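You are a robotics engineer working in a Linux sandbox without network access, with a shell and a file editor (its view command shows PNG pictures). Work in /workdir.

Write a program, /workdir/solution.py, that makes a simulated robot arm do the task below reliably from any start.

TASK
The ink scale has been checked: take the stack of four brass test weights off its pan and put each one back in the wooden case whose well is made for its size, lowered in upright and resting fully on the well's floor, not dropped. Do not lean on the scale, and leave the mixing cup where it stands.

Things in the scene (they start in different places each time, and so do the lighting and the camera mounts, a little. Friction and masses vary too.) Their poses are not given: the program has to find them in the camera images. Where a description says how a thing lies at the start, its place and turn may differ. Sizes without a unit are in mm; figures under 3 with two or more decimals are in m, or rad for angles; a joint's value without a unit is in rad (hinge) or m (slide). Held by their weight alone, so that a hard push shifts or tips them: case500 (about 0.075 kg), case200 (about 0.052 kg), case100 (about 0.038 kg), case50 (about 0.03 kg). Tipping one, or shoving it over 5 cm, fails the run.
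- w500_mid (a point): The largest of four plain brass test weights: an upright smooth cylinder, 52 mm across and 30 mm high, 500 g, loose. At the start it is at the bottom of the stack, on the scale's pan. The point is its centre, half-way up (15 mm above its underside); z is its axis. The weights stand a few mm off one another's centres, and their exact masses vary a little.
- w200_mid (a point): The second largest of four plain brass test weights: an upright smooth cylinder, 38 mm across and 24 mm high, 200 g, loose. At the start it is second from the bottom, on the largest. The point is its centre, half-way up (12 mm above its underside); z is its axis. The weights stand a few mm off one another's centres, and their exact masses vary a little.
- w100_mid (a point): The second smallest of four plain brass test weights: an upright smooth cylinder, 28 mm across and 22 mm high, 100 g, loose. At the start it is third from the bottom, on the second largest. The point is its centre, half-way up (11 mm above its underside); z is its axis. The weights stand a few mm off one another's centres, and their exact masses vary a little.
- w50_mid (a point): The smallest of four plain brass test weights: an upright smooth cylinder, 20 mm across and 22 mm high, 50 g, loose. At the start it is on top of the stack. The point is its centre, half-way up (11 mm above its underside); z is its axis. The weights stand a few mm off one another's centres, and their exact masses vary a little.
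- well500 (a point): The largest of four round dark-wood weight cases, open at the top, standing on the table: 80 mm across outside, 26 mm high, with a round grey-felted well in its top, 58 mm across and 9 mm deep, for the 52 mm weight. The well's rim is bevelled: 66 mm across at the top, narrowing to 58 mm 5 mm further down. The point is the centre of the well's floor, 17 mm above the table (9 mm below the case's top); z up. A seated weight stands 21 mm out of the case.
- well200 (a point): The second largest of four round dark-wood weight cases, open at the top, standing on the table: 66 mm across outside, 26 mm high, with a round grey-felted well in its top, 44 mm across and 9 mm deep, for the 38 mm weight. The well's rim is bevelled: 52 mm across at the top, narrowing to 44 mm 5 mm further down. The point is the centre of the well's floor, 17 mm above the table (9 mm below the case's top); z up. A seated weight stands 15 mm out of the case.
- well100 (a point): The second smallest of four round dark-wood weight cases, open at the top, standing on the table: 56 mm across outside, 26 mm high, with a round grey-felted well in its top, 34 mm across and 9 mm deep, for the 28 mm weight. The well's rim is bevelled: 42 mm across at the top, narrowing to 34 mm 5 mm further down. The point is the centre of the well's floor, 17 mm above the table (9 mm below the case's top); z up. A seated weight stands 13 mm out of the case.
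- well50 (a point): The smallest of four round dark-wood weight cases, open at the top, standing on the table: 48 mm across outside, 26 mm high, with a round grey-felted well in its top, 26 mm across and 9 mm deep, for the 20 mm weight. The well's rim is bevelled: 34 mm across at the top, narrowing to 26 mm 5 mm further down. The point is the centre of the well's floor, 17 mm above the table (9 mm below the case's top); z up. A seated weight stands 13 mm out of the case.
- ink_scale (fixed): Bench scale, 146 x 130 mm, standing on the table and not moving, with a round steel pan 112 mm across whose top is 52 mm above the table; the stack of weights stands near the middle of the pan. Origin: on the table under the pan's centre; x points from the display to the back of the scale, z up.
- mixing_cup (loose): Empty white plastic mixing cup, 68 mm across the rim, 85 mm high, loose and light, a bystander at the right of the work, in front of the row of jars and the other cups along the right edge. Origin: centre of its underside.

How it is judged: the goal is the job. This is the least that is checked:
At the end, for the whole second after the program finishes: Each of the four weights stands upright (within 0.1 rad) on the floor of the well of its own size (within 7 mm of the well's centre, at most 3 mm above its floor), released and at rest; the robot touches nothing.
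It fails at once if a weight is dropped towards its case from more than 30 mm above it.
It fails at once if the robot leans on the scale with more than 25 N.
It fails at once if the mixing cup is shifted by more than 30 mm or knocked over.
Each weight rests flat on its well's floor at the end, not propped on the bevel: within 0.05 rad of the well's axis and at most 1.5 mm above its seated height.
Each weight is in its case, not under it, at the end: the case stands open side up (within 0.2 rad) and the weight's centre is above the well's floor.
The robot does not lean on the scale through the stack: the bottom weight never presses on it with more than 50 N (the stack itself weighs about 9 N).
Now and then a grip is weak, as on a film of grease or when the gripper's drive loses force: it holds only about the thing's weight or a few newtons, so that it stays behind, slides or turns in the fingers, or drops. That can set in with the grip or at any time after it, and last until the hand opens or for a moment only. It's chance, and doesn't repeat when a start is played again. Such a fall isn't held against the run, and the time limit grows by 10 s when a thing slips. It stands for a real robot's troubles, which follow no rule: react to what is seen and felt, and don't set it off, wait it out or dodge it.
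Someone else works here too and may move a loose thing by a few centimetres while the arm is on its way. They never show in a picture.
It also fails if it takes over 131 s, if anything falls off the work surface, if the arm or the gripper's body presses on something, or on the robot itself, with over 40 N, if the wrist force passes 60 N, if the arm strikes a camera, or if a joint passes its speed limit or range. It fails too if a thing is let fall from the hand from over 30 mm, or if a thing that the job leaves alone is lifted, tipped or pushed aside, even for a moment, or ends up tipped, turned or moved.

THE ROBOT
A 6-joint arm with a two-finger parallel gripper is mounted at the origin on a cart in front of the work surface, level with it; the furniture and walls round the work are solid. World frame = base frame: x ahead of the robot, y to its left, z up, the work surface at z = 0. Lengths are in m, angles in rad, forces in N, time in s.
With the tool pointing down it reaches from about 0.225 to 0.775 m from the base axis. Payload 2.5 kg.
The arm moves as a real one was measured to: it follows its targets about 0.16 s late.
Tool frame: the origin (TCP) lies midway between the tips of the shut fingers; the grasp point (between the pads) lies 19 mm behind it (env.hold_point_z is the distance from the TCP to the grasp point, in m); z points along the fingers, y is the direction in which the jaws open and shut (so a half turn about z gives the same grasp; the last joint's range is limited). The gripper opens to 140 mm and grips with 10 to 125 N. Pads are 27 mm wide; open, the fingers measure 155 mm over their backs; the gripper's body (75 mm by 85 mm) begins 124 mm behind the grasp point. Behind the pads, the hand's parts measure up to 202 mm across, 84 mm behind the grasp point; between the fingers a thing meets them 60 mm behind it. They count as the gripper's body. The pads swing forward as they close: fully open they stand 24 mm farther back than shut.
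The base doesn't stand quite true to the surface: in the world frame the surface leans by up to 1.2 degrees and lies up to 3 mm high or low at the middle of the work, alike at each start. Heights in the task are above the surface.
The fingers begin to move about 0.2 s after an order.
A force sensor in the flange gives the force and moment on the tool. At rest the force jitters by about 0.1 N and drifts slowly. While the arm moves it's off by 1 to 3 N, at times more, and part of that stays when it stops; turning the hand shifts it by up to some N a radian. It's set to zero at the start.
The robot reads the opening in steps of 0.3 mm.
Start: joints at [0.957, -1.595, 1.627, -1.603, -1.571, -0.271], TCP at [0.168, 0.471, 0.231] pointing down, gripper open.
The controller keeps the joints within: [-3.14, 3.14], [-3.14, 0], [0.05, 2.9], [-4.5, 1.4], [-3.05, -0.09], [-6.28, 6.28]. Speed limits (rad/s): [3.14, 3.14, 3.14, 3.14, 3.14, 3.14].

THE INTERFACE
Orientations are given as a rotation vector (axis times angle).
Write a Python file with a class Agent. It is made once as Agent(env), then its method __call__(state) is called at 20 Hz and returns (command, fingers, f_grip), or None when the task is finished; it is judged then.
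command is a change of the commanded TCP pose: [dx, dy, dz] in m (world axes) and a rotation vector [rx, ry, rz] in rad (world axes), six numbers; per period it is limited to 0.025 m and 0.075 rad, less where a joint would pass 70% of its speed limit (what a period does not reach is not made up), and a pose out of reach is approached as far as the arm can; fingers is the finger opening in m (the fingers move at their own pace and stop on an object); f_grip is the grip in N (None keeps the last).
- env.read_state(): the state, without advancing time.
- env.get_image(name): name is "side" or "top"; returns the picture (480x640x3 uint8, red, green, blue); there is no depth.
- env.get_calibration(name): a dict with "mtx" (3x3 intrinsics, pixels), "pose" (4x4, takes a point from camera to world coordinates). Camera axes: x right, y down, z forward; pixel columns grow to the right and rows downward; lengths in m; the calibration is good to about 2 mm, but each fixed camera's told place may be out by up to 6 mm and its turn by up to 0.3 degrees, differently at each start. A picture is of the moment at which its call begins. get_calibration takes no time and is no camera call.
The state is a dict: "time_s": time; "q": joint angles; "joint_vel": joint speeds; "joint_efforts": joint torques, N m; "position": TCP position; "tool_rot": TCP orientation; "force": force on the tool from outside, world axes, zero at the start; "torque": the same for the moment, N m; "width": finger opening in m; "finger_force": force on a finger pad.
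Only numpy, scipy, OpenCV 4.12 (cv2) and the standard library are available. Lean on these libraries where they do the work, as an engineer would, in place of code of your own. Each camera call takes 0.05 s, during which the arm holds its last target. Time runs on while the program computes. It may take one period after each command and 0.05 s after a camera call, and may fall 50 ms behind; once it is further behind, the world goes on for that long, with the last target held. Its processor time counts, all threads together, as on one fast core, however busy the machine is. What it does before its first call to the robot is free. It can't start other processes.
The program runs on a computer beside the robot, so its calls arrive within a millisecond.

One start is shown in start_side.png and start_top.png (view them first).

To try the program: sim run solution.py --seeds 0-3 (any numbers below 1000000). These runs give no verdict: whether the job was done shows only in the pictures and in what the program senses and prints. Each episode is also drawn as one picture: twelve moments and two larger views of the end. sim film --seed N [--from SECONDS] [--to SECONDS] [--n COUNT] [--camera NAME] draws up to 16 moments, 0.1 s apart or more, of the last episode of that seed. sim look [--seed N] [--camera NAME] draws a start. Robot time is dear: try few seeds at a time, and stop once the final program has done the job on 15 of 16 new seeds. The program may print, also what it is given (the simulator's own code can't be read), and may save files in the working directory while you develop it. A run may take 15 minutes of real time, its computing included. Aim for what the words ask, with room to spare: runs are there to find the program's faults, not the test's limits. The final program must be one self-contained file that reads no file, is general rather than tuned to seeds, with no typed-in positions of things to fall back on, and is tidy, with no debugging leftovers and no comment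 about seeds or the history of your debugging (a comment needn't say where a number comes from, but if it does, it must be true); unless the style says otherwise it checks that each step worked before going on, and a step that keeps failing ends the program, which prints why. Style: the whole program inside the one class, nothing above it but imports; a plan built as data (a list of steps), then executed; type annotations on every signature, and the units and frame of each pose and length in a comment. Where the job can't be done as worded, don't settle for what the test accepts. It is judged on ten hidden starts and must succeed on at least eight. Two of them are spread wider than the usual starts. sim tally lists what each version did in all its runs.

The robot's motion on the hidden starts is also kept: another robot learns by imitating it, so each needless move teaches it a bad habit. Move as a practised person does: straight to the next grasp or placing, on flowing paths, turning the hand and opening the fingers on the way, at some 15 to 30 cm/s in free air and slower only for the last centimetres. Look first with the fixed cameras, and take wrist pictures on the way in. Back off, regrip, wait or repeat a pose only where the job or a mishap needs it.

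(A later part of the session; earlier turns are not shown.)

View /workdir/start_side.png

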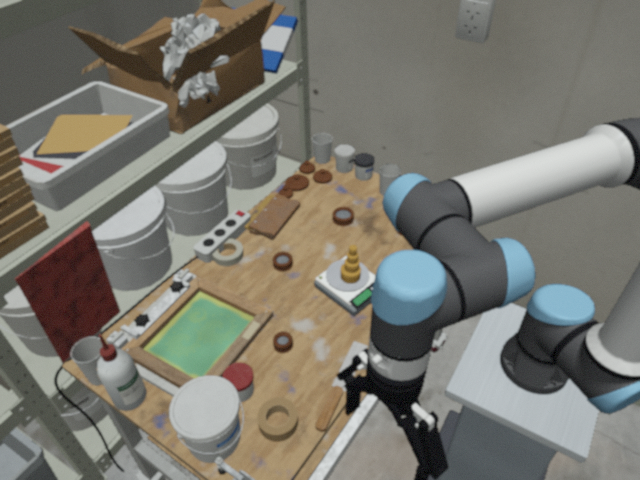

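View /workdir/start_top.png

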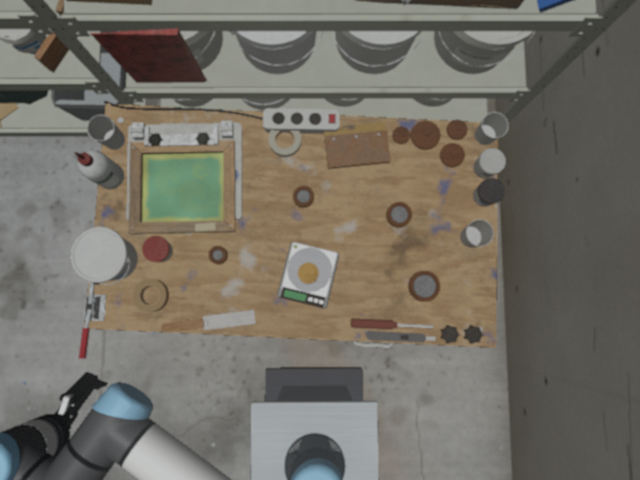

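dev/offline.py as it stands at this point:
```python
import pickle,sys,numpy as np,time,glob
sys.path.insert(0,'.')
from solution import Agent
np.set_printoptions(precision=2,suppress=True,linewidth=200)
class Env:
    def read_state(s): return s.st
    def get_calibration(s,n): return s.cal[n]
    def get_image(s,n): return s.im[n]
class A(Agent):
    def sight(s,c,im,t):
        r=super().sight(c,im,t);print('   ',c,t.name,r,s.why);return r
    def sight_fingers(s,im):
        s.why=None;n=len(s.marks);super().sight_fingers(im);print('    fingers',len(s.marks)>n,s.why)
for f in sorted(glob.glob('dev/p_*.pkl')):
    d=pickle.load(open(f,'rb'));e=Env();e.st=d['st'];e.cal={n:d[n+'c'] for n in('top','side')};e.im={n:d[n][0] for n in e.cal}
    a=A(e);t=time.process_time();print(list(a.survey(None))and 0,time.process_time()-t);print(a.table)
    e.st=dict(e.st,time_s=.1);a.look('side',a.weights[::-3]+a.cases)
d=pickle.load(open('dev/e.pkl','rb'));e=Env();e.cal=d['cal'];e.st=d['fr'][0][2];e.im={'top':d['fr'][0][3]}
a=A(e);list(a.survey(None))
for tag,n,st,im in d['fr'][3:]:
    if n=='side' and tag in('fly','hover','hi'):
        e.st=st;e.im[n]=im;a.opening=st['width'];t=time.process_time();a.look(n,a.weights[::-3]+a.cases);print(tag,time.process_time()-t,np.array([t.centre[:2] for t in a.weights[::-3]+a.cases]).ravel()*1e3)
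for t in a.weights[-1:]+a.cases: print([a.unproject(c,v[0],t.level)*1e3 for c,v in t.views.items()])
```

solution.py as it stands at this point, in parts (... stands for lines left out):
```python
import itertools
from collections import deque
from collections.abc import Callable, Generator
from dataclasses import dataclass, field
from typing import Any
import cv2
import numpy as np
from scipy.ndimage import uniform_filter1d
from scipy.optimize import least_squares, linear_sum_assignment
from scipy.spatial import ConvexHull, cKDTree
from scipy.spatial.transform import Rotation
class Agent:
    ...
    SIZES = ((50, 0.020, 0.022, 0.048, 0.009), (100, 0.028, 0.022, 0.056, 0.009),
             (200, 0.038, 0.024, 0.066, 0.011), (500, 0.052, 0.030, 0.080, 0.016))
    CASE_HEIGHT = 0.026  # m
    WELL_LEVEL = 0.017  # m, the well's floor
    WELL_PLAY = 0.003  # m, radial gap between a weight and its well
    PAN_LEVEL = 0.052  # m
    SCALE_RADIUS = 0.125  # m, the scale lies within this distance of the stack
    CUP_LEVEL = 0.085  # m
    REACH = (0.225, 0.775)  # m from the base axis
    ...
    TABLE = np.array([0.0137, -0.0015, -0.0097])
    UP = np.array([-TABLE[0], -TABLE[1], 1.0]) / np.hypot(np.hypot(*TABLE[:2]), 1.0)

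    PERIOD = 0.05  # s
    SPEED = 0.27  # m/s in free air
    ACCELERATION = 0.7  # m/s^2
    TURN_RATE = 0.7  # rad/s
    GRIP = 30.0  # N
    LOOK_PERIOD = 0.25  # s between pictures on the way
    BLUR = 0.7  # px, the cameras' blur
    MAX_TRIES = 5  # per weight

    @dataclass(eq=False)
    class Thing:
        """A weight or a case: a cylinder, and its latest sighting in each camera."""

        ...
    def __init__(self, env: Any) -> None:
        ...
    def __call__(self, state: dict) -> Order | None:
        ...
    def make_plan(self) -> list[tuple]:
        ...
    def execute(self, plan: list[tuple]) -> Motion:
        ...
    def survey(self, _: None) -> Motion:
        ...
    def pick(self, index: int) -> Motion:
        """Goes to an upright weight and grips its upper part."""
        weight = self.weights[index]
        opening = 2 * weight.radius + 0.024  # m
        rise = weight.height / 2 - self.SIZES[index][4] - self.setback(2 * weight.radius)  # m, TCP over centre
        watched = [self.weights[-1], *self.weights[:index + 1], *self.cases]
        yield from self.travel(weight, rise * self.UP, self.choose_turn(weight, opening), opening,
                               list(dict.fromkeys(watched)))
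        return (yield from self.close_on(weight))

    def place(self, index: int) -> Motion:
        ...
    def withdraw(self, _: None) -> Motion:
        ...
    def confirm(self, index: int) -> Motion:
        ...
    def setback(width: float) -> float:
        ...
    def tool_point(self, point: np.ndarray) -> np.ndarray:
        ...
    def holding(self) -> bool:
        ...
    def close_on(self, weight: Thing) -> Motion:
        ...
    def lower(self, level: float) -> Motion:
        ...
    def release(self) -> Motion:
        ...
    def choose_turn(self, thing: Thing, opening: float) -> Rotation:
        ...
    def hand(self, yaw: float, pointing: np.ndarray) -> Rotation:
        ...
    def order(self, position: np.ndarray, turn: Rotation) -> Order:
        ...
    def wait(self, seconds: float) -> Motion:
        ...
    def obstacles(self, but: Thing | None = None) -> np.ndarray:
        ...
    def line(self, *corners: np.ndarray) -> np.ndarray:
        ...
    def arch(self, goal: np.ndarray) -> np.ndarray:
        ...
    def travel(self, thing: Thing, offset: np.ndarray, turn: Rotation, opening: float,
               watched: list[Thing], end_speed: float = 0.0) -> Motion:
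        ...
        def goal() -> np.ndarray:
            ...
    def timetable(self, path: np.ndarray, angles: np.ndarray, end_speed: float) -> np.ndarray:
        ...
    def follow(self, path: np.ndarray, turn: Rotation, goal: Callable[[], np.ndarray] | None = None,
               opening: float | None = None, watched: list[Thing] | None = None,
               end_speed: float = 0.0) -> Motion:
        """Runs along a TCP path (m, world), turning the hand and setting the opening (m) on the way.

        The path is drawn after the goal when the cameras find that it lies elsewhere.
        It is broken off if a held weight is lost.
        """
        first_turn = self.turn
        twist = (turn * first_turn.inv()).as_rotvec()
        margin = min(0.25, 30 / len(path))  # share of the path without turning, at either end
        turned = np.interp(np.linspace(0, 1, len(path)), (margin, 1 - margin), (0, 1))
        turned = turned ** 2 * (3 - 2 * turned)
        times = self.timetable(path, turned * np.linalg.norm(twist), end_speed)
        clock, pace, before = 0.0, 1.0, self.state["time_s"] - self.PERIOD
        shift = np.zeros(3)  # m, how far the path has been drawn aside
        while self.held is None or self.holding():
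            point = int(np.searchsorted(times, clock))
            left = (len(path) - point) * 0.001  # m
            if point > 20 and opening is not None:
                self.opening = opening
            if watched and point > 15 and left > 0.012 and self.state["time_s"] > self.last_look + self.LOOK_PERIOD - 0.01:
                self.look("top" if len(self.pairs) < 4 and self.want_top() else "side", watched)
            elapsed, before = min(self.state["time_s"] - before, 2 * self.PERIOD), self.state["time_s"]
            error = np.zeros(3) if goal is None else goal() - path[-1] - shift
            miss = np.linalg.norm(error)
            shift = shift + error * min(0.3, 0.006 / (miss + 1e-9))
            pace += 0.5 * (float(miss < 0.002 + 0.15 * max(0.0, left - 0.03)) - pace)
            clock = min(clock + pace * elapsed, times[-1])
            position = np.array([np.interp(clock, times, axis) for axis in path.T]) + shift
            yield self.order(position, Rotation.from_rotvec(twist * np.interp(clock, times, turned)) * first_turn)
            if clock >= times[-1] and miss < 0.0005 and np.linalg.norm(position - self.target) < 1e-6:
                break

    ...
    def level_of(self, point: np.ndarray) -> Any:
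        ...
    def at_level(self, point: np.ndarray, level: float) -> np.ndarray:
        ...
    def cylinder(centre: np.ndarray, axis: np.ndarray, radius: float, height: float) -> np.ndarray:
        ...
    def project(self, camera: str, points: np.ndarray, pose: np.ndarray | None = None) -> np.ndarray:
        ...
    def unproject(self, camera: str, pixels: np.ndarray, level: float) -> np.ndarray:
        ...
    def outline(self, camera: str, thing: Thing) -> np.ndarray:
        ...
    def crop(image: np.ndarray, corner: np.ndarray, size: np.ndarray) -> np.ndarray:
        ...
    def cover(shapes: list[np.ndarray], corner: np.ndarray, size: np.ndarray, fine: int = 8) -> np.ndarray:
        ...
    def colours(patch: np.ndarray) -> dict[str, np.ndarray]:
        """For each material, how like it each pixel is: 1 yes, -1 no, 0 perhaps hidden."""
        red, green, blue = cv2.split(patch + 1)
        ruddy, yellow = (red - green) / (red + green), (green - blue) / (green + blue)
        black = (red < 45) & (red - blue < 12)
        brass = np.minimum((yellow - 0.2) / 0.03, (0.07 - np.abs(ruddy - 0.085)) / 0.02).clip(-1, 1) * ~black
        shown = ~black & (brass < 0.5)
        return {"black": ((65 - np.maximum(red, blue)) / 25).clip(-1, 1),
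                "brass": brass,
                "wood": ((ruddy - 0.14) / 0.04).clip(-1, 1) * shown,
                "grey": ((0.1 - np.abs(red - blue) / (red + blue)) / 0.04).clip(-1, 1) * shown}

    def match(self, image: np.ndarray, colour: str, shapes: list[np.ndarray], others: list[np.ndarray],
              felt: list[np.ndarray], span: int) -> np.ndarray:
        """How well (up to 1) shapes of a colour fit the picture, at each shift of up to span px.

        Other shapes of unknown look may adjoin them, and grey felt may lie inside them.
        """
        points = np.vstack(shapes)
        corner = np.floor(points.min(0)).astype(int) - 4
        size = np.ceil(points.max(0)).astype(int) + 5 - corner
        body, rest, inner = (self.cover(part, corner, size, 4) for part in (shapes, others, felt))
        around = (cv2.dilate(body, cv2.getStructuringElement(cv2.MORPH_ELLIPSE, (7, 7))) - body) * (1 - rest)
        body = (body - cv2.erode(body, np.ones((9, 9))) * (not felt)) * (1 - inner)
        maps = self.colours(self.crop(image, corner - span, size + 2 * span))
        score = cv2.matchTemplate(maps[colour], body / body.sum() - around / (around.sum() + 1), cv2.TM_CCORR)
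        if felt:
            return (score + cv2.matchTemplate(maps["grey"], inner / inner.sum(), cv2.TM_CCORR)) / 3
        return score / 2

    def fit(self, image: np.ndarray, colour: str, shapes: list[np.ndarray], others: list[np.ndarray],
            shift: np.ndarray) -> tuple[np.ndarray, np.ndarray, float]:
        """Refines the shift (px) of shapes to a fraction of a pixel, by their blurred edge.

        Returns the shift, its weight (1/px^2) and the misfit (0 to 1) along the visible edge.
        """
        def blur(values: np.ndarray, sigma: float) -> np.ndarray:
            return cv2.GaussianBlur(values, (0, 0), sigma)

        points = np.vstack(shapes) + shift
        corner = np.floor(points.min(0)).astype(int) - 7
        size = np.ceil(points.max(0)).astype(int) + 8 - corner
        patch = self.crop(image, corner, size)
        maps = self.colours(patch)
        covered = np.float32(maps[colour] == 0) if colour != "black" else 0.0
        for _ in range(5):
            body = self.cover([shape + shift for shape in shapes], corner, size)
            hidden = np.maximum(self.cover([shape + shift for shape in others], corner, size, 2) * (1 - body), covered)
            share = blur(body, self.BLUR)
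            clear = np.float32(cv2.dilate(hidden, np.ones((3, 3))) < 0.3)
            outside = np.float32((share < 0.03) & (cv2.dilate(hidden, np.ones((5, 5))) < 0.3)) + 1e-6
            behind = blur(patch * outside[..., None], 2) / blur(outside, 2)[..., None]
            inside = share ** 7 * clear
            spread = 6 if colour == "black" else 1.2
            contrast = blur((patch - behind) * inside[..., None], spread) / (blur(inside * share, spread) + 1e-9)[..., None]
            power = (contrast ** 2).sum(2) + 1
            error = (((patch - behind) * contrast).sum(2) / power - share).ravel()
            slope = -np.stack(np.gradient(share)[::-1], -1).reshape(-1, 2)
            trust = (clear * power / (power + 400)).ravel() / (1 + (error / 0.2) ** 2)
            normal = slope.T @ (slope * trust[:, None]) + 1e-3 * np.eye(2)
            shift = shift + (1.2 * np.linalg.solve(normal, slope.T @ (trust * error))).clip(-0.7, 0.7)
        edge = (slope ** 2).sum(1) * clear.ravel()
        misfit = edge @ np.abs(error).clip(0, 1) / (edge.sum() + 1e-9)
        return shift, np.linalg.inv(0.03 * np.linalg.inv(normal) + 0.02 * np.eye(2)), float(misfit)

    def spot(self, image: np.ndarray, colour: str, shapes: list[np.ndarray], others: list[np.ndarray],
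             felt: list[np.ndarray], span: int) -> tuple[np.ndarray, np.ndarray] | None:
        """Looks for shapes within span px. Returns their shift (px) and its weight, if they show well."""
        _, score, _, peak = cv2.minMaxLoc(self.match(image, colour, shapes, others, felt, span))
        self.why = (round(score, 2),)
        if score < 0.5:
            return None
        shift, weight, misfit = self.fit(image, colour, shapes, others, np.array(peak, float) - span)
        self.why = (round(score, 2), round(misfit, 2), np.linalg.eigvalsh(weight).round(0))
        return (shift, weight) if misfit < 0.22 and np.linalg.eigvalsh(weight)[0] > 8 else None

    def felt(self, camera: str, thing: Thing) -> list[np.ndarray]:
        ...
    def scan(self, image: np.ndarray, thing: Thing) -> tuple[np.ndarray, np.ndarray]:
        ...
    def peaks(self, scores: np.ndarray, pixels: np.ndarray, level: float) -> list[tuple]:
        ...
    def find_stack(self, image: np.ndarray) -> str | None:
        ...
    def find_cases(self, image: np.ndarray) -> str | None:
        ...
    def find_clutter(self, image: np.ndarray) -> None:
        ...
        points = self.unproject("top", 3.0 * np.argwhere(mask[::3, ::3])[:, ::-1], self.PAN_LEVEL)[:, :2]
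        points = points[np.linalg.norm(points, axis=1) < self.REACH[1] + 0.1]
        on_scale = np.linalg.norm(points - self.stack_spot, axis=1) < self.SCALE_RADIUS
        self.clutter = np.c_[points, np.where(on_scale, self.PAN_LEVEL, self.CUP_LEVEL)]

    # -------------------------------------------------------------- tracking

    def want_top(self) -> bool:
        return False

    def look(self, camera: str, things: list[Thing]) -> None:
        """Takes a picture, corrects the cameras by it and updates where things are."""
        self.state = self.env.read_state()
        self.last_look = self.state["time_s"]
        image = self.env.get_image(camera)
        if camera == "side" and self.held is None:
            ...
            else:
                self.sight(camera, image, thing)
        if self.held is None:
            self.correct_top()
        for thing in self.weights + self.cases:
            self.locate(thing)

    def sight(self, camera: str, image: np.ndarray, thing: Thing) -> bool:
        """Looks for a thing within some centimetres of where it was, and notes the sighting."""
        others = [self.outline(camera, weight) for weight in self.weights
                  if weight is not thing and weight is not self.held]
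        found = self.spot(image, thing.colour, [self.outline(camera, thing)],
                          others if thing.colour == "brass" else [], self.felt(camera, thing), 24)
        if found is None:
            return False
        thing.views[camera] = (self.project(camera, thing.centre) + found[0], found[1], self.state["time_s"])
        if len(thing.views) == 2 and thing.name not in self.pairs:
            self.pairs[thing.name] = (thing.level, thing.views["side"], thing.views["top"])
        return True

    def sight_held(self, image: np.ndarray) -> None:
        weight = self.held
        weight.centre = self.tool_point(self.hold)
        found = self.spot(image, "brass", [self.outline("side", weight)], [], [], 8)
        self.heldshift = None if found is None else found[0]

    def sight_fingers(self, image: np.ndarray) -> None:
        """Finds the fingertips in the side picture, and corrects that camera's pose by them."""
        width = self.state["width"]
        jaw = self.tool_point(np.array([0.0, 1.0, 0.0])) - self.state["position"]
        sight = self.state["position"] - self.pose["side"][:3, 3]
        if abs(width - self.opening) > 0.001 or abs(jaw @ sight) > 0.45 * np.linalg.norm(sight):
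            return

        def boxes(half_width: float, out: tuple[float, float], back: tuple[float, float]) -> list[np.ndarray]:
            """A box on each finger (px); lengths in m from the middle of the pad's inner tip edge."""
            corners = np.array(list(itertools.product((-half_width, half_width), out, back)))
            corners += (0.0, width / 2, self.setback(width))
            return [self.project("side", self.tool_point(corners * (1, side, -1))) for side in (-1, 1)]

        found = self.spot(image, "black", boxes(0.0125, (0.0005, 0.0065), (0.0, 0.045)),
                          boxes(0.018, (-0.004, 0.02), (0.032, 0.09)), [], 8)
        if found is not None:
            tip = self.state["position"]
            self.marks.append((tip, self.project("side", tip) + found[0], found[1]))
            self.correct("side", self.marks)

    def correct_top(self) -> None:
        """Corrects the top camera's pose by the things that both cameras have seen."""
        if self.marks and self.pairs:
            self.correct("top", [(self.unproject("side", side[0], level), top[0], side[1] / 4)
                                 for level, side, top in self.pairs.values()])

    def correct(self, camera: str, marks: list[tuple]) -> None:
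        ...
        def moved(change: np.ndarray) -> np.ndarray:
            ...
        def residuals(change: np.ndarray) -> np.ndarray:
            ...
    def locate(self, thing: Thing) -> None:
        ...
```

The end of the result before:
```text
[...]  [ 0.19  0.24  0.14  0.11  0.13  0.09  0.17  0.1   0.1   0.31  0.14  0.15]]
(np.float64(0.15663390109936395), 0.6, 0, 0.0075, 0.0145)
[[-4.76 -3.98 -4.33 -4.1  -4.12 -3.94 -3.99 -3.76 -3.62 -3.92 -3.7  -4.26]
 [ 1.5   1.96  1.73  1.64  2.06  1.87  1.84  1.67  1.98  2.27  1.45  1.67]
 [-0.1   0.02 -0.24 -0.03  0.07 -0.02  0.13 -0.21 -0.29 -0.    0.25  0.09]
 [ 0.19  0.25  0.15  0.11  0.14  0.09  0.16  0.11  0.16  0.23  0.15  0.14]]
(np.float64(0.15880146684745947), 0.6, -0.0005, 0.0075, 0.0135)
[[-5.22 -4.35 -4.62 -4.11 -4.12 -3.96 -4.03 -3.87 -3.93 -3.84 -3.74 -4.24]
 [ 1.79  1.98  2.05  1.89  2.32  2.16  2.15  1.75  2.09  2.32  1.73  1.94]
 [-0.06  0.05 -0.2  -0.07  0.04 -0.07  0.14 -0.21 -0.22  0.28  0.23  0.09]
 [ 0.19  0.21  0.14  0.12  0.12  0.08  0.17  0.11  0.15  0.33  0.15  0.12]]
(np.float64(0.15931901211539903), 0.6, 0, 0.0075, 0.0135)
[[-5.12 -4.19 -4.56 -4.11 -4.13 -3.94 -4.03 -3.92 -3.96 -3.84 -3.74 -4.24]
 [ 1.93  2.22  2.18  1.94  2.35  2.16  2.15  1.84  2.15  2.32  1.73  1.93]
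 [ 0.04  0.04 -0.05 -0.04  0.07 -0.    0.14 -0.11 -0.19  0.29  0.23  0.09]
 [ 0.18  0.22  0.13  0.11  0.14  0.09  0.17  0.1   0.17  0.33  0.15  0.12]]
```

```bash
cd /workdir; python3 - <<'E'
s=open('solution.py').read()
def rep(a,b):
    global s
    assert s.count(a)==1,(s.count(a),a); s=s.replace(a,b)
def between(a,b,new):
    global s
    i=s.index(a);j=s.index(b,i);s=s[:i]+new+s[j:]
rep("BLUR = 0.7 ","BLUR = 0.65 ")
rep("""!= "black" else 0.0
""","""!= "black" else 0.0
        patch = 400 * (patch / 255) ** 2.2  # the blur acts on linear light
        if colour == "brass":  # shaded sides must not pass for an edge
            patch = 1.5 * patch - patch.mean(2, keepdims=True)
""")
rep("boxes(0.0125, (0.0005, 0.0065),","boxes(0.0135, (0.0, 0.0075),")
rep("np.linalg.inv(0.03 * np.linalg.inv(normal) + 0.02 * np.eye(2))","np.linalg.inv((0.01 + 2 * misfit ** 2) * np.linalg.inv(normal) + 0.02 * np.eye(2))")
between("    def sight(self","    def sight_fingers",'''    def sight(self, camera: str, image: np.ndarray, thing: Thing, span: int = 24) -> bool:
        """Looks for a thing within span px of where it was, and notes the sighting."""
        brass = [weight for weight in self.weights if weight is not self.held and thing.colour == "brass"]
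        pile = [self.outline(camera, weight) for weight in brass
                if np.linalg.norm((weight.centre - thing.centre)[:2]) < 0.015]
        moved = np.zeros(2)  # px
        if len(pile) > 1 and span > 3:
            moved = np.array(cv2.minMaxLoc(self.match(image, "brass", pile, [], [], span))[3]) - span
            span = 3
        others = [self.outline(camera, weight) + moved for weight in brass if weight is not thing]
        found = self.spot(image, thing.colour, [self.outline(camera, thing) + moved], others,
                          self.felt(camera, thing), span)
        if found is None:
            return False
        pixel, trust = self.project(camera, thing.centre) + moved + found[0], found[1]
        if camera in thing.views and np.linalg.norm(pixel - thing.views[camera][0]) < 2.5:
            old_pixel, old_trust, _ = thing.views[camera]
            if np.linalg.det(trust) < 0.8 * np.linalg.det(old_trust):  # still there, but partly hidden
                pixel, trust = old_pixel, old_trust
        thing.views[camera] = (pixel, trust, self.state["time_s"])
        if len(thing.views) == 2 and thing.name not in self.pairs:
            self.pairs[thing.name] = (thing.level, thing.views["side"], thing.views["top"])
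        return True

    def sight_held(self, image: np.ndarray) -> None:
        weight = self.held
        weight.centre = self.tool_point(self.hold)
        found = self.spot(image, "brass", [self.outline("side", weight)], [], [], 8)
        self.heldshift = None if found is None else found[0]

''')
rep("""self.look("top" if len(self.pairs) < 4 and self.want_top() else "side", watched)""","""self.look("side", watched)""")
rep("""    def want_top(self) -> bool:
        return False

""","")
rep("watched = [self.weights[-1], *self.weights[:index + 1], *self.cases]","watched = [weight, *self.weights[:index], *self.cases]")
open('solution.py','w').write(s)
E
OMP_NUM_THREADS=1 python3 dev/offline.py | grep -v "^ *\[" | awk 'NR<50 || /weight|fly|hover|^hi/' ;  python3 dev/offline.py | tail -5
cat > dev/wrap.py <<'E'

import pickle as _pk, time as _t
_Base=Agent
class _Env:
    def __init__(s,e,fr): s.e=e;s.fr=fr
    def __getattr__(s,k): return getattr(s.e,k)
    def get_image(s,n):
        st=s.e.read_state();im=s.e.get_image(n);s.fr.append((n,st,im));return im
class Agent(_Base):
    def __init__(s,env):
        s.fr=[];s.log=[];s.ev=[];s.why=None
        np.set_printoptions(precision=1,suppress=True,linewidth=200)
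        super().__init__(_Env(env,s.fr))
    def note(s,*a): s.ev.append('%.2f '%s.state['time_s']+' '.join(str(x) for x in a))
    def say(s,*a): s.note(*a);print(s.ev[-1])
    def spot(s,image,colour,shapes,others,felt,span):
        score=float(s.match(image,colour,shapes,others,felt,span).max()) if 0 else 0
        s.lastfit=None
        return super().spot(image,colour,shapes,others,felt,span)
    def fit(s,*a):
        r=super().fit(*a);s.lastfit=('%.2f'%r[2],np.linalg.eigvalsh(r[1]));return r
    def sight(s,c,im,t,*a):
        r=super().sight(c,im,t,*a);s.note('  sight',c,t.name,r,s.why,s.lastfit,s.unproject(c,t.views[c][0],t.level)*1e3 if r else '');return r
    def sight_fingers(s,im):
        n=len(s.marks);s.lastfit=None;super().sight_fingers(im);s.note('  fingers',len(s.marks)>n,s.lastfit,s.marks[-1][1]-s.project('side',s.marks[-1][0]) if len(s.marks)>n else '')
    def sight_held(s,im):
        w=s.held;w.centre=s.tool_point(s.hold);f=s.spot(im,'brass',[s.outline('side',w)],[],[],8)
        super().sight_held(im);s.note('  held',None if f is None else f[0].round(2),s.lastfit,s.hold*1e3)
    def close_on(s,w):
        r=yield from super().close_on(w);s.say('grip',w.name,r,'w %.1f ff %.1f'%(s.state['width']*1e3,s.state['finger_force']),s.state['position']*1e3,s.hold*1e3);return r
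    def lower(s,*a):
        r=yield from super().lower(*a);s.say('lower gap',None if r is None else round(r*1e3,1),s.state['force'],s.hold*1e3);return r
    def __call__(s,st):
        t=_t.process_time()
        try: o=super().__call__(st)
        except Exception:
            s.dump();raise
        s.log.append((st,s.target.copy(),s.opening,_t.process_time()-t))
        if o is None:
            print('final',[((w.centre-c.centre)[:2]*1e3).round(1).tolist() for w,c in zip(s.weights,s.cases)]);s.dump()
        return o
    def dump(s):
        tag='%04d'%(int(abs(s.told['top']['pose'][0,3])*1e7)%10000);print('log',tag)
        _pk.dump(dict(log=s.log,fr=s.fr,cal=s.told,pose=s.pose),open('/workdir/dev/logs/%s.pkl'%tag,'wb'));open('/workdir/dev/logs/%s.txt'%tag,'w').write('\n'.join(s.ev))
E
mkdir -p dev/logs; cat > dev/go.sh <<'E'
cd /workdir; cat solution.py dev/wrap.py $2 > dev/logged.py; sim run dev/logged.py --seeds $1
E
```

```text
    top 500 g weight True (0.71, 0.06, array([46., 46.]))
    top 50 g case True (0.67, 0.08, array([43., 44.]))
    top 100 g case True (0.69, 0.07, array([45., 46.]))
    top 200 g case True (0.69, 0.09, array([44., 45.]))
    top 500 g case True (0.69, 0.09, array([44., 45.]))
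0 0.07065483700000003
    fingers True (0.76, 0.19, array([21., 32.]))
    side 500 g weight True (0.79, 0.09, array([40., 43.]))
    side 50 g weight True (0.86, 0.1, array([24., 31.]))
    side 50 g case True (0.71, 0.13, array([39., 41.]))
    side 100 g case True (0.67, 0.12, array([39., 40.]))
    side 200 g case False (0.34,)
    side 500 g case True (0.72, 0.13, array([42., 42.]))
    top 500 g weight True (0.69, 0.06, array([46., 46.]))
    top 50 g case True (0.7, 0.08, array([43., 44.]))
    top 100 g case True (0.68, 0.08, array([44., 45.]))
    top 200 g case True (0.68, 0.06, array([46., 46.]))
    top 500 g case True (0.69, 0.07, array([46., 47.]))
0 0.060436233000000006
    fingers True (0.77, 0.18, array([22., 30.]))
    side 500 g weight False (0.43,)
    side 50 g weight True (0.86, 0.08, array([26., 30.]))
    side 50 g case True (0.66, 0.14, array([30., 35.]))
    side 100 g case True (0.67, 0.13, array([38., 39.]))
    side 200 g case True (0.69, 0.15, array([36., 39.]))
    side 500 g case True (0.75, 0.13, array([42., 43.]))
    top 500 g weight True (0.69, 0.06, array([45., 46.]))
    top 50 g case True (0.63, 0.09, array([42., 44.]))
    top 100 g case True (0.64, 0.07, array([45., 46.]))
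    top 200 g case True (0.63, 0.08, array([45., 45.]))
    top 500 g case True (0.63, 0.09, array([45., 45.]))
0 0.06392828400000006
    fingers False (0.72, 0.29, array([10., 19.]))
    side 500 g weight True (0.76, 0.12, array([37., 41.]))
    side 50 g weight True (0.79, 0.07, array([31., 33.]))
    side 50 g case False (0.38,)
    side 100 g case True (0.67, 0.17, array([28., 34.]))
    side 200 g case True (0.68, 0.16, array([36., 38.]))
    side 500 g case True (0.73, 0.17, array([38., 40.]))
    top 500 g weight True (0.71, 0.07, array([45., 46.]))
    top 50 g case True (0.64, 0.08, array([43., 44.]))
    top 100 g case True (0.67, 0.07, array([45., 46.]))
    top 200 g case True (0.69, 0.07, array([46., 46.]))
    top 500 g case True (0.69, 0.09, array([45., 46.]))
0 0.055598721999999934
    fingers True (0.75, 0.14, array([30., 38.]))
    side 500 g weight True (0.76, 0.12, array([36., 40.]))
    side 50 g weight True (0.84, 0.08, array([31., 33.]))
    side 50 g case True (0.69, 0.16, array([34., 37.]))
    top 500 g weight True (0.71, 0.06, array([46., 46.]))
    side 500 g weight True (0.79, 0.1, array([39., 42.]))
    side 50 g weight True (0.87, 0.09, array([30., 32.]))
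fly 0.030153572000000017 [ 475.97   18.4   473.98   13.85  506.58  229.96  694.15 -127.72  530.03 -395.77  707.54   87.79]
    side 500 g weight True (0.75, 0.09, array([40., 43.]))
    side 50 g weight True (0.79, 0.1, array([28., 32.]))
fly 0.027379030000000082 [ 476.59   17.2   474.39   12.6   507.06  229.29  695.08 -129.26  530.71 -397.28  708.49   86.89]
    side 500 g weight True (0.87, 0.09, array([39., 43.]))
    side 50 g weight True (0.83, 0.19, array([15., 18.]))
fly 0.027697481000000024 [ 479.19   15.6   477.22   10.5   509.64  228.71  698.81 -130.74  534.28 -399.57  712.17   86.16]
    side 500 g weight False (0.5, 0.25, array([18., 22.]))
    side 50 g weight False (0.83, 0.25, array([ 6., 11.]))
fly 0.028073530999999985 [ 477.69   14.88  475.63   10.    508.62  227.81  696.8  -131.85  532.05 -400.36  710.52   84.85]
    side 500 g weight False (0.16,)
    side 50 g weight False (0.27,)
fly 0.022412517999999992 [ 476.93   14.67  474.83    9.89  508.05  227.5   695.87 -132.24  530.96 -400.56  709.74   84.27]
    side 500 g weight False (0.41,)
    side 50 g weight False (0.17,)
fly 0.022642898000000078 [ 476.94   15.17  474.86   10.4   508.    227.82  695.79 -131.64  531.04 -399.86  709.69   84.97]
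    side 500 g weight True (0.65, 0.1, array([37., 41.]))
    side 50 g weight False (0.69, 0.32, array([2., 6.]))
fly 0.028753711000000015 [ 476.65   16.84  474.22   11.03  507.53  228.19  694.32 -130.37  529.16 -397.21  708.66   85.44]
    side 500 g weight True (0.8, 0.07, array([42., 44.]))
    side 50 g weight True (0.82, 0.1, array([28., 32.]))
fly 0.028120430999999835 [ 475.98   16.64  473.98   11.33  507.23  228.44  694.02 -129.97  528.86 -396.81  708.17   85.83]
    side 500 g weight True (0.77, 0.09, array([41., 44.]))
    side 50 g weight True (0.83, 0.1, array([29., 32.]))
fly 0.024210829999999905 [ 475.44   17.77  473.55   12.38  506.73  229.1   693.   -128.41  527.99 -394.57  707.25   86.87]
    side 500 g weight True (0.78, 0.09, array([40., 43.]))
    side 50 g weight True (0.83, 0.1, array([29., 32.]))
fly 0.02587417000000003 [ 474.32   19.77  472.42   14.39  505.41  230.47  690.81 -125.39  526.66 -390.51  705.06   88.88]
    side 500 g weight True (0.78, 0.1, array([39., 42.]))
    side 50 g weight True (0.84, 0.13, array([18., 27.]))
hover 0.026379719999999995 [ 472.48   22.43  470.25   18.61  503.44  232.83  686.9  -119.71  523.57 -381.41  701.44   92.52]
    side 500 g weight True (0.78, 0.1, array([40., 43.]))
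    side 50 g weight True (0.84, 0.1, array([28., 30.]))
hi 0.023956858999999886 [ 475.08   19.41  472.82   13.87  506.81  230.26  691.89 -126.1   526.96 -390.76  706.73   88.08]
    side 500 g weight True (0.78, 0.09, array([40., 43.]))
    side 50 g weight True (0.82, 0.12, array([26., 30.]))
hi 0.025066229999999967 [ 476.07   17.4   473.65   12.01  507.45  228.78  693.8  -129.05  528.83 -395.05  708.2    86.11]
    side 500 g weight True (0.78, 0.09, array([40., 43.]))
    side 50 g weight True (0.82, 0.12, array([23., 27.]))
hi 0.026785100000000117 [ 475.98   17.12  473.68   11.76  507.23  228.69  693.78 -129.25  528.75 -395.75  708.06   85.96]
    side 500 g weight True (0.78, 0.09, array([40., 43.]))
    side 50 g weight True (0.83, 0.12, array([26., 29.]))
hi 0.0252701099999999 [ 475.83   17.03  473.8    11.53  507.1   228.66  693.76 -129.6   528.61 -396.1   707.98   85.92]
    side 500 g weight True (0.75, 0.11, array([37., 40.]))
    side 50 g weight True (0.83, 0.1, array([28., 29.]))
hi 0.023157878999999992 [ 475.65   16.98  474.02   11.76  506.82  228.64  693.56 -129.66  528.61 -396.34  707.63   85.91]
[array([475.66,  17.94,  63.79]), array([475.87,  16.01,  63.8 ])]
[array([507.11, 228.49,   9.9 ]), array([506.65, 228.77,   9.9 ])]
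[array([ 693.52, -129.88,   13.  ]), array([ 693.5 , -129.37,   13.  ])]
[array([ 528.77, -396.31,   11.14]), array([ 528.46, -396.33,   11.13])]
[array([707.17,  86.15,  12.86]), array([708.04,  85.59,  12.87])]
```

```bash
cd /workdir; python3 - <<'E'
s=open('solution.py').read()
def rep(a,b):
    global s
    assert s.count(a)==1,(s.count(a),a); s=s.replace(a,b)
def between(a,b,new):
    global s
    i=s.index(a);j=s.index(b,i);s=s[:i]+new+s[j:]
between('''        found = self.spot(image, "black"''',"    def correct_top",'''        tips, shanks = boxes(0.0135, (0.0, 0.0075), (0.0, 0.045)), boxes(0.0135, (0.0, 0.012), (0.04, 0.075))
        links = boxes(0.018, (-0.015, 0.04), (0.075, 0.11))
        score, shift = self.best_match(image, "black", tips + shanks, links, [], 8)
        shift, trust, misfit = self.fit(image, "black", tips, boxes(0.018, (-0.004, 0.02), (0.032, 0.09)), shift)
        self.why=(round(score,2),shift,round(misfit,2),np.linalg.eigvalsh(trust))
        if score > 0.5 and misfit < 0.2:
            tcp = self.state["position"]
            self.marks.append((tcp, self.project("side", tcp) + shift, trust / 2))
            self.correct("side", self.marks)

''')
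between("    def match(","    def match(","")
rep('''    def fit(self''','''    def best_match(self, image: np.ndarray, colour: str, shapes: list[np.ndarray], others: list[np.ndarray],
                   felt: list[np.ndarray], span: int) -> tuple[float, np.ndarray]:
        """The best score of `match`, and its shift (px)."""
        _, score, _, peak = cv2.minMaxLoc(self.match(image, colour, shapes, others, felt, span))
        return score, np.array(peak, float) - span

    def fit(self''')
rep("_, score, _, peak = cv2.minMaxLoc(self.match(image, colour, shapes, others, felt, span))\n        self.why","score, shift = self.best_match(image, colour, shapes, others, felt, span)\n        self.why")
rep("others, np.array(peak, float) - span)","others, shift)")
rep('''np.array(cv2.minMaxLoc(self.match(image, "brass", pile, [], [], span))[3]) - span''','''self.best_match(image, "brass", pile, [], [], span)[1]''')
rep("((65 - np.maximum(red, blue)) / 25)","((75 - np.maximum(red, blue)) / 35)")
open('solution.py','w').write(s)
E
sed -i "s/s.why=None;n=len(s.marks)/s.why=None;s.pose0=s.pose['side'];n=len(s.marks)/; s/len(s.marks)>n,s.why)/len(s.marks)>n,s.why,s.marks[-1][1]-s.project('side',s.marks[-1][0],s.told['side']['pose']) if s.marks else 0)/" dev/offline.py
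OMP_NUM_THREADS=1 python3 dev/offline.py | grep -E "fingers|^fly|^ho|^hi|^\[arr"
```

```text
    fingers True (0.67, array([-4.09,  1.86]), 0.17, array([23.15, 33.77])) [-4.09  1.86]
    fingers True (0.68, array([ 0.28, -0.68]), 0.19, array([21.5 , 29.69])) [ 0.28 -0.68]
    fingers False (0.69, array([ 1.11, -0.85]), 0.3, array([ 9.45, 18.25])) 0
    fingers True (0.68, array([0.97, 3.77]), 0.14, array([29.82, 38.18])) [0.97 3.77]
    fingers True (0.75, array([-5.01,  1.76]), 0.15, array([25.15, 36.54])) [-5.01  1.76]
fly 0.0266459 [ 476.03   18.09  474.07   13.54  506.65  229.7   694.23 -128.03  530.09 -396.1   707.63   87.5 ]
    fingers True (0.79, array([-0.03,  0.2 ]), 0.12, array([31.84, 40.46])) [-4.9  1.9]
fly 0.02514323899999993 [ 476.32   17.55  474.14   13.    506.84  229.36  694.69 -128.85  530.38 -396.73  708.09   87.12]
    fingers True (0.8, array([0.47, 0.47]), 0.16, array([24.57, 35.24])) [-4.22  2.22]
fly 0.025400168999999972 [ 478.09   16.35  476.04   11.64  508.49  229.06  697.15 -129.81  532.77 -398.3   710.43   86.69]
    fingers True (0.77, array([-0.28,  0.09]), 0.1, array([34.34, 43.09])) [-4.53  2.11]
fly 0.026479790999999975 [ 477.55   15.62  475.48   10.92  508.28  228.3   696.56 -130.89  531.92 -399.22  710.03   85.66]
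    fingers True (0.8, array([-0.28,  0.01]), 0.09, array([33.  , 43.48])) [-4.45  2.11]
fly 0.021914867999999976 [ 476.98   15.2   474.87   10.57  507.9   227.87  695.8  -131.4   531.06 -399.71  709.5    84.91]
    fingers True (0.71, array([-0.04,  0.08]), 0.16, array([21.15, 34.58])) [-4.19  2.21]
fly 0.02337419900000004 [ 476.99   15.05  474.88   10.41  507.99  227.71  695.8  -131.69  531.06 -399.92  709.65   84.88]
    fingers True (0.67, array([-0.23, -0.75]), 0.16, array([15.98, 36.07])) [-4.26  1.44]
fly 0.0279397509999999 [ 476.68   16.63  474.21   10.95  507.52  227.95  694.37 -130.62  529.27 -397.5   708.65   85.18]
    fingers True (0.72, array([-0.06,  0.16]), 0.12, array([22.25, 40.3 ])) [-4.1   2.16]
fly 0.027203660000000074 [ 476.34   15.77  474.4    10.66  507.56  227.78  694.77 -131.31  529.46 -398.57  708.7    84.94]
    fingers True (0.71, array([-0.17,  0.13]), 0.07, array([30.07, 44.25])) [-4.17  2.19]
fly 0.025301748999999818 [ 476.33   15.54  474.36   10.37  507.64  227.56  694.74 -131.67  529.04 -398.63  708.81   84.58]
    fingers True (0.68, array([0.05, 0.11]), 0.05, array([33.28, 45.65])) [-3.98  2.23]
fly 0.025155580000000066 [ 476.41   15.41  474.34   10.14  507.69  227.49  694.82 -131.7   529.49 -399.1   708.9    84.47]
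    fingers True (0.69, array([-0.08, -0.17]), 0.07, array([29.09, 44.18])) [-4.08  1.99]
hover 0.02353176899999987 [ 476.27   15.56  474.22   10.25  507.54  227.64  694.67 -131.66  529.16 -398.6   708.69   84.57]
    fingers True (0.8, array([ 0.43, -0.1 ]), 0.14, array([21.36, 27.23])) [-3.42  2.07]
hi 0.02392741900000006 [ 476.26   15.78  474.17   10.41  507.61  227.72  694.5  -131.16  529.17 -398.21  708.66   84.84]
    fingers True (0.78, array([ 0.2 , -0.44]), 0.05, array([32.78, 42.4 ])) [-3.5   1.65]
hi 0.023622608999999795 [ 476.12   16.32  474.25   10.66  507.36  228.26  694.21 -130.48  528.97 -397.41  708.38   85.43]
    fingers True (0.82, array([ 0.14, -0.32]), 0.09, array([26.66, 36.66])) [-3.87  1.65]
hi 0.02513430900000002 [ 476.28   16.52  474.27   10.86  507.62  228.39  694.26 -130.03  528.9  -396.7   708.58   85.55]
    fingers True (0.76, array([-0.14,  0.37]), 0.08, array([29.28, 38.95])) [-4.13  2.27]
hi 0.02434589999999992 [ 476.14   16.41  474.17   10.74  507.51  228.29  694.32 -130.45  528.85 -397.04  708.49   85.48]
    fingers True (0.85, array([-0.21, -0.62]), 0.11, array([25.54, 32.03])) [-4.25  1.5 ]
hi 0.022823518000000043 [ 476.01   16.32  474.43   10.91  507.28  228.26  694.2  -130.56  528.89 -397.35  708.22   85.42]
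[array([476.05,  17.29,  63.8 ]), array([476.21,  15.34,  63.8 ])]
[array([507.59, 228.06,   9.91]), array([507.09, 228.42,   9.9 ])]
[array([ 694.15, -130.78,   13.01]), array([ 694.17, -130.3 ,   13.01])]
[array([ 529.15, -397.5 ,   11.15]), array([ 528.58, -396.96,   11.14])]
[array([707.86,  85.51,  12.87]), array([708.51,  85.26,  12.88])]
```

```bash
cd /workdir; bash dev/go.sh 0-2
```

```text
seed 0: ran (4.85 s, 0.05 s of it while the program computed)
  peaks (forces smoothed over 0.04 s; joint_speed as a share of its limit): {'wrist_N': 3.81, 'joint_speed': 0.5}
  printed:
    3.55 grip 50 g weight the fingers did not close on the 50 g weight w 17.0 ff 31.3 [470.6 -12.3 138. ] [ 0.1 -0.   2.3]
    Stopped: the fingers did not close on the 50 g weight 3.55
    final [[39.6, -243.4], [-172.7, 87.2], [-43.5, 327.9], [-47.7, 326.2]]
    log 3403
seed 1: ran (4.45 s)
  peaks (forces smoothed over 0.04 s; joint_speed as a share of its limit): {'wrist_N': 4.53, 'joint_speed': 0.49}
  printed:
    3.15 grip 50 g weight the fingers did not close on the 50 g weight w 17.0 ff 31.2 [455.7  68.7 137.7] [ 0.1 -0.   2.3]
    Stopped: the fingers did not close on the 50 g weight 3.15
    final [[-70.9, 372.7], [-43.6, 207.5], [-157.3, 61.1], [-2.8, -208.2]]
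    log 1767
seed 2: ran (4.65 s)
  peaks (forces smoothed over 0.04 s; joint_speed as a share of its limit): {'wrist_N': 4.79, 'joint_speed': 0.5}
  printed:
    3.35 grip 50 g weight the fingers did not close on the 50 g weight w 17.0 ff 31.6 [475.    9.8 138.1] [ 0.2 -0.   2.3]
    Stopped: the fingers did not close on the 50 g weight 3.35
    final [[-33.0, -216.7], [-218.4, 147.5], [-52.1, 412.8], [-232.6, -68.6]]
    log 0615
seed 0 drawn, picture: /workdir/pics/film_9_0.png
seed 1 drawn, picture: /workdir/pics/film_9_1.png
seed 2 drawn, picture: /workdir/pics/film_9_2.png
3 run
```

```bash
cd /workdir; cat > dev/lg.py <<'E'
import pickle,sys,numpy as np
np.set_printoptions(precision=1,suppress=True,linewidth=200)
d=pickle.load(open('dev/logs/%s.pkl'%sys.argv[1],'rb'))
for st,p,w,c in d['log']:
    t=st['time_s']
    if float(sys.argv[2])<=t<=float(sys.argv[3]): print('%.2f'%t,st['position']*1e3,p*1e3,st['force'],'%.1f %.1f'%(w*1e3,st['width']*1e3),'%.1f'%st['finger_force'],'c%.0f'%(c*1e3))
E
cat > dev/fr.py <<'E'
import pickle,sys,numpy as np,cv2
d=pickle.load(open('dev/logs/%s.pkl'%sys.argv[1],'rb'));o=[]
for n,st,im in d['fr']:
    t=st['time_s']
    if float(sys.argv[2])<=t<=float(sys.argv[3]):
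        K,T=d['cal'][n]['mtx'],d['pose'][n];p=K@T[:3,:3].T@(st['position']-T[:3,3]);u=p[:2]/p[2]
        c=cv2.resize(cv2.getRectSubPix(im,(90,90),(round(u[0])+.5,round(u[1])+10.5)),None,fx=3.5,fy=3.5,interpolation=cv2.INTER_CUBIC);cv2.putText(c,'%.2f'%t,(3,14),0,.5,(255,255,255));o.append(c)
o=o[:24];o+=[o[0]*0]*(-len(o)%6)
cv2.imwrite('dev/s.png',np.vstack([np.hstack(o[i:i+6]) for i in range(0,len(o),6)])[...,::-1])
E
python3 dev/lg.py 0615 0 5; grep -E "weight|fingers" dev/logs/0615.txt; python3 dev/fr.py 0615 0.05 5
```

View /workdir/pics/film_9_2.png

```text
0.00 [168.  470.9 231.2] [168.  470.9 231.2] [0. 0. 0.] 140.1 140.1 0.0 c76
0.10 [168.1 470.9 231.2] [168.6 470.2 231.1] [ 0.1 -0.1 -0.2] 140.1 140.1 0.0 c6
0.15 [168.1 470.9 231.2] [170.  468.  230.8] [-0.1  0.1  0.1] 140.1 140.1 0.0 c0
0.20 [168.2 470.8 231.2] [172.5 464.5 230.4] [-0.4  0.2 -0.3] 140.1 140.1 0.0 c0
0.25 [168.6 470.2 231.1] [176.  459.5 229.7] [-0.2  0.1  0.3] 140.1 140.1 0.0 c0
0.30 [169.5 468.8 230.9] [180.4 453.  228.9] [-0.6  0.6 -0.1] 140.1 140.1 0.0 c0
0.35 [171.2 466.3 230.6] [185.6 446.  227.9] [-0.9  0.5 -0.1] 44.0 140.1 0.0 c19
0.45 [176.4 458.9 229.6] [197.7 429.  225.6] [ 0.   0.1 -0.4] 44.0 140.1 0.0 c0
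0.50 [179.1 455.1 229.2] [206.8 416.1 223.9] [-1.6  1.6  0.1] 44.0 140.1 0.0 c0
0.55 [183.9 448.7 228.3] [214.4 405.3 222.4] [-1.2  2.4  0.9] 44.0 140.1 0.0 c0
0.60 [190.9 439.2 227. ] [221.9 394.5 221. ] [-1.1  1.1 -0.2] 44.0 140.1 0.0 c20
0.70 [205.2 419.1 224.4] [233.8 377.3 218.8] [ 1.3  0.  -0.2] 44.0 117.8 0.0 c0
0.75 [210.7 411.3 223.4] [244.6 361.5 216.7] [-0.6  0.9 -0.5] 44.0 105.2 0.0 c1
0.80 [217.6 401.7 222.1] [252.2 350.5 215.3] [-1.6  1.7  1.2] 44.0 92.6 0.0 c0
0.85 [226.1 389.7 220.6] [259.8 339.5 213.9] [-0.2  0.6  0. ] 44.0 80.3 0.0 c18
0.95 [242.3 366.2 217.5] [271.7 322.3 211.7] [ 0.6 -0.6  0. ] 44.0 55.1 0.0 c0
1.00 [248.2 357.4 216.3] [282.7 306.4 209.6] [-1.   1.7  0.9] 44.0 44.8 0.0 c0
1.05 [255.2 347.4 215. ] [290.3 295.3 208.2] [-0.8  1.2  0.4] 44.0 44.0 0.0 c0
1.10 [263.9 335.1 213.4] [296.6 281.3 206.7] [-0.   0.5  0.5] 44.0 44.0 0.0 c22
1.20 [280.2 311.3 210.3] [307.3 263.3 204.6] [-0.1 -0.3 -0.5] 44.0 44.0 0.0 c0
1.25 [286.  301.9 209.1] [317.6 245.1 202.5] [-0.6  1.4 -0.5] 44.0 44.0 0.0 c0
1.30 [292.5 290.7 207.9] [325.1 232.5 201. ] [-0.8  0.8 -0.2] 44.0 44.0 0.0 c0
1.35 [300.5 277.1 206.3] [332.5 220.5 199.6] [-1.3  0.8 -1. ] 44.0 44.0 0.0 c21
1.45 [315.8 250.5 203.1] [344.1 203.1 197.4] [ 0.7 -0.3 -1.3] 44.0 44.0 0.0 c0
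1.50 [321.4 240.6 202. ] [355.1 186.3 195.3] [-0.1  0.8 -0.8] 44.0 44.0 0.0 c0
1.55 [328.2 229.7 200.7] [362.7 174.9 193.9] [-0.7  2.4 -0.4] 44.0 44.0 0.0 c0
1.60 [336.6 216.8 199.1] [370.3 163.4 192.5] [-0.   2.1 -0.3] 44.0 44.0 0.0 c25
1.70 [352.7 191.8 195.9] [382.1 146.1 190.3] [ 0.9 -0.6 -0.8] 44.0 44.0 0.0 c0
1.75 [358.6 182.5 194.7] [393.2 129.7 188.2] [-0.7  1.  -0.4] 44.0 44.0 0.0 c0
1.80 [365.6 172.1 193.5] [400.9 118.5 186.8] [-1.3  2.3  0.1] 44.0 44.0 0.0 c0
1.85 [374.3 159.6 192. ] [408.6 107.1 185.3] [ 0.   1.6 -0.4] 44.0 44.0 0.0 c26
1.95 [390.6 135.1 188.8] [420.4  89.9 183.1] [-0.4  0.1 -0.4] 44.0 44.0 0.0 c0
2.00 [396.6 126.  187.7] [431.5  73.6 181.1] [-1.7  2.7 -0.4] 44.0 44.0 0.0 c0
2.05 [403.7 115.7 186.5] [439.2  62.5 179.6] [-0.7  1.8  0.4] 44.0 44.0 0.0 c0
2.10 [412.4 103.3 185. ] [446.6  51.6 178.2] [ 0.2  1.7 -0.3] 44.0 44.0 0.0 c31
2.20 [428.9  79.  181.8] [458.4  34.4 176. ] [ 0.4  0.8 -0.8] 44.0 44.0 0.0 c0
2.25 [434.8  70.  180.6] [464.7  25.2 174.7] [-1.7  1.6  0.1] 44.0 44.0 0.0 c0
2.30 [441.8  59.9 179.4] [468.8  19.2 173. ] [0.3 2.  0.3] 44.0 44.0 0.0 c0
2.35 [449.5  48.7 178. ] [471.6  15.  170.5] [0.5 1.5 0.2] 44.0 44.0 0.0 c29
2.45 [461.6  30.4 175. ] [474.5  10.7 162.4] [ 0.5  0.  -0.4] 44.0 44.0 0.0 c0
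2.50 [465.3  24.8 173.6] [474.9   9.9 157.6] [-0.   0.9  0.4] 44.0 44.0 0.0 c0
2.55 [468.6  20.  171.2] [475.1   9.7 153.5] [-0.2  0.7  1.3] 44.0 44.0 0.0 c0
2.60 [471.1  16.1 167. ] [475.    9.7 149.9] [0.5 0.4 0.7] 44.0 44.0 0.0 c28
2.70 [473.7  11.8 158.8] [474.9   9.7 143.8] [-0.1  0.5  0.1] 44.0 44.0 0.0 c0
2.75 [474.3  10.8 155.8] [474.9   9.8 140.8] [0.4 1.5 0.2] 44.0 44.0 0.0 c0
2.80 [474.8  10.3 152.5] [474.8   9.8 138.6] [-0.2  1.2  0.2] 44.0 44.0 0.0 c0
2.85 [474.9  10.  148.6] [474.8   9.8 137.8] [-0.3  1.4 -0.1] 44.0 44.0 0.0 c0
2.90 [474.8   9.9 145. ] [474.8   9.8 137.8] [-0.4  1.5 -0.5] 0.0 44.0 0.0 c0
2.95 [474.8   9.9 142.2] [474.8   9.8 137.8] [-0.1  0.7 -0. ] 0.0 44.0 0.0 c0
3.00 [474.8   9.9 140.3] [474.8   9.8 137.8] [0.3 0.9 0.1] 0.0 44.0 0.0 c0
3.05 [474.8   9.8 139.2] [474.8   9.8 137.8] [0.1 0.7 0.2] 0.0 44.0 0.0 c0
3.10 [474.8   9.8 138.5] [474.8   9.8 137.8] [ 0.   1.1 -0.1] 0.0 44.0 0.0 c0
3.15 [474.8   9.8 138.2] [474.8   9.8 137.8] [0.6 1.  0.3] 0.0 34.0 0.0 c0
3.20 [474.8   9.8 138. ] [474.8   9.8 137.8] [0.1 0.9 0.4] 0.0 21.7 0.0 c0
3.25 [475.    9.8 138.1] [474.8   9.8 137.8] [-0.3  0.8  4.1] 0.0 17.0 31.5 c0
3.30 [475.    9.8 138.1] [474.8   9.8 137.8] [-0.5  1.2  4.6] 0.0 17.0 31.6 c0
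3.35 [475.    9.8 138.1] [474.8   9.8 137.8] [-0.6  1.   4.9] 0.0 17.0 31.6 c0
0.00   sight top 500 g weight True (0.71, 0.06, array([46., 46.])) ('0.06', array([45.8, 46. ])) [480.5  17.5  63.9]
0.35   fingers False None 
0.35   sight side 50 g weight True (0.86, 0.1, array([19., 26.])) ('0.10', array([18.9, 26.4])) [479.6  21.4 135.8]
0.60   fingers False None 
0.60   sight side 50 g weight True (0.87, 0.07, array([33., 34.])) ('0.07', array([33.2, 34. ])) [479.4  21.2 135.8]
0.85   fingers False None 
0.85   sight side 50 g weight True (0.85, 0.09, array([29., 31.])) ('0.09', array([28.6, 31.4])) [479.4  21.2 135.8]
1.10   fingers True ('0.12', array([31.5, 40.1])) [-0.  0.]
1.10   sight side 50 g weight False (0.65, 0.23, array([3., 8.])) ('0.23', array([3.1, 7.8])) 
1.35   fingers True ('0.07', array([37.9, 45.3])) [-0.   0.1]
1.35   sight side 50 g weight False (0.12,) None 
1.60   fingers True ('0.16', array([21.9, 35.8])) [-0.1  0.2]
1.60   sight side 50 g weight False (0.43,) None 
1.85   fingers True ('0.15', array([15.5, 36.3])) [-0.1  0.3]
1.85   sight side 50 g weight False (0.46,) None 
2.10   fingers True ('0.09', array([24.9, 42.1])) [-0.1 -0.3]
2.10   sight side 50 g weight False (0.67, 0.23, array([ 8., 13.])) ('0.23', array([ 8. , 13.1])) 
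2.35   fingers True ('0.07', array([29.3, 44.1])) [-0.1  0.1]
2.35   sight side 50 g weight True (0.81, 0.11, array([26., 30.])) ('0.11', array([26.4, 29.5])) [475.1   9.5 135.8]
2.60   fingers True ('0.06', array([32.3, 45.1])) [-0.1 -0.2]
2.60   sight side 50 g weight True (0.82, 0.11, array([20., 30.])) ('0.11', array([20.3, 30.1])) [474.8   9.9 135.8]
3.35 grip 50 g weight the fingers did not close on the 50 g weight w 17.0 ff 31.6 [475.    9.8 138.1] [ 0.2 -0.   2.3]
```

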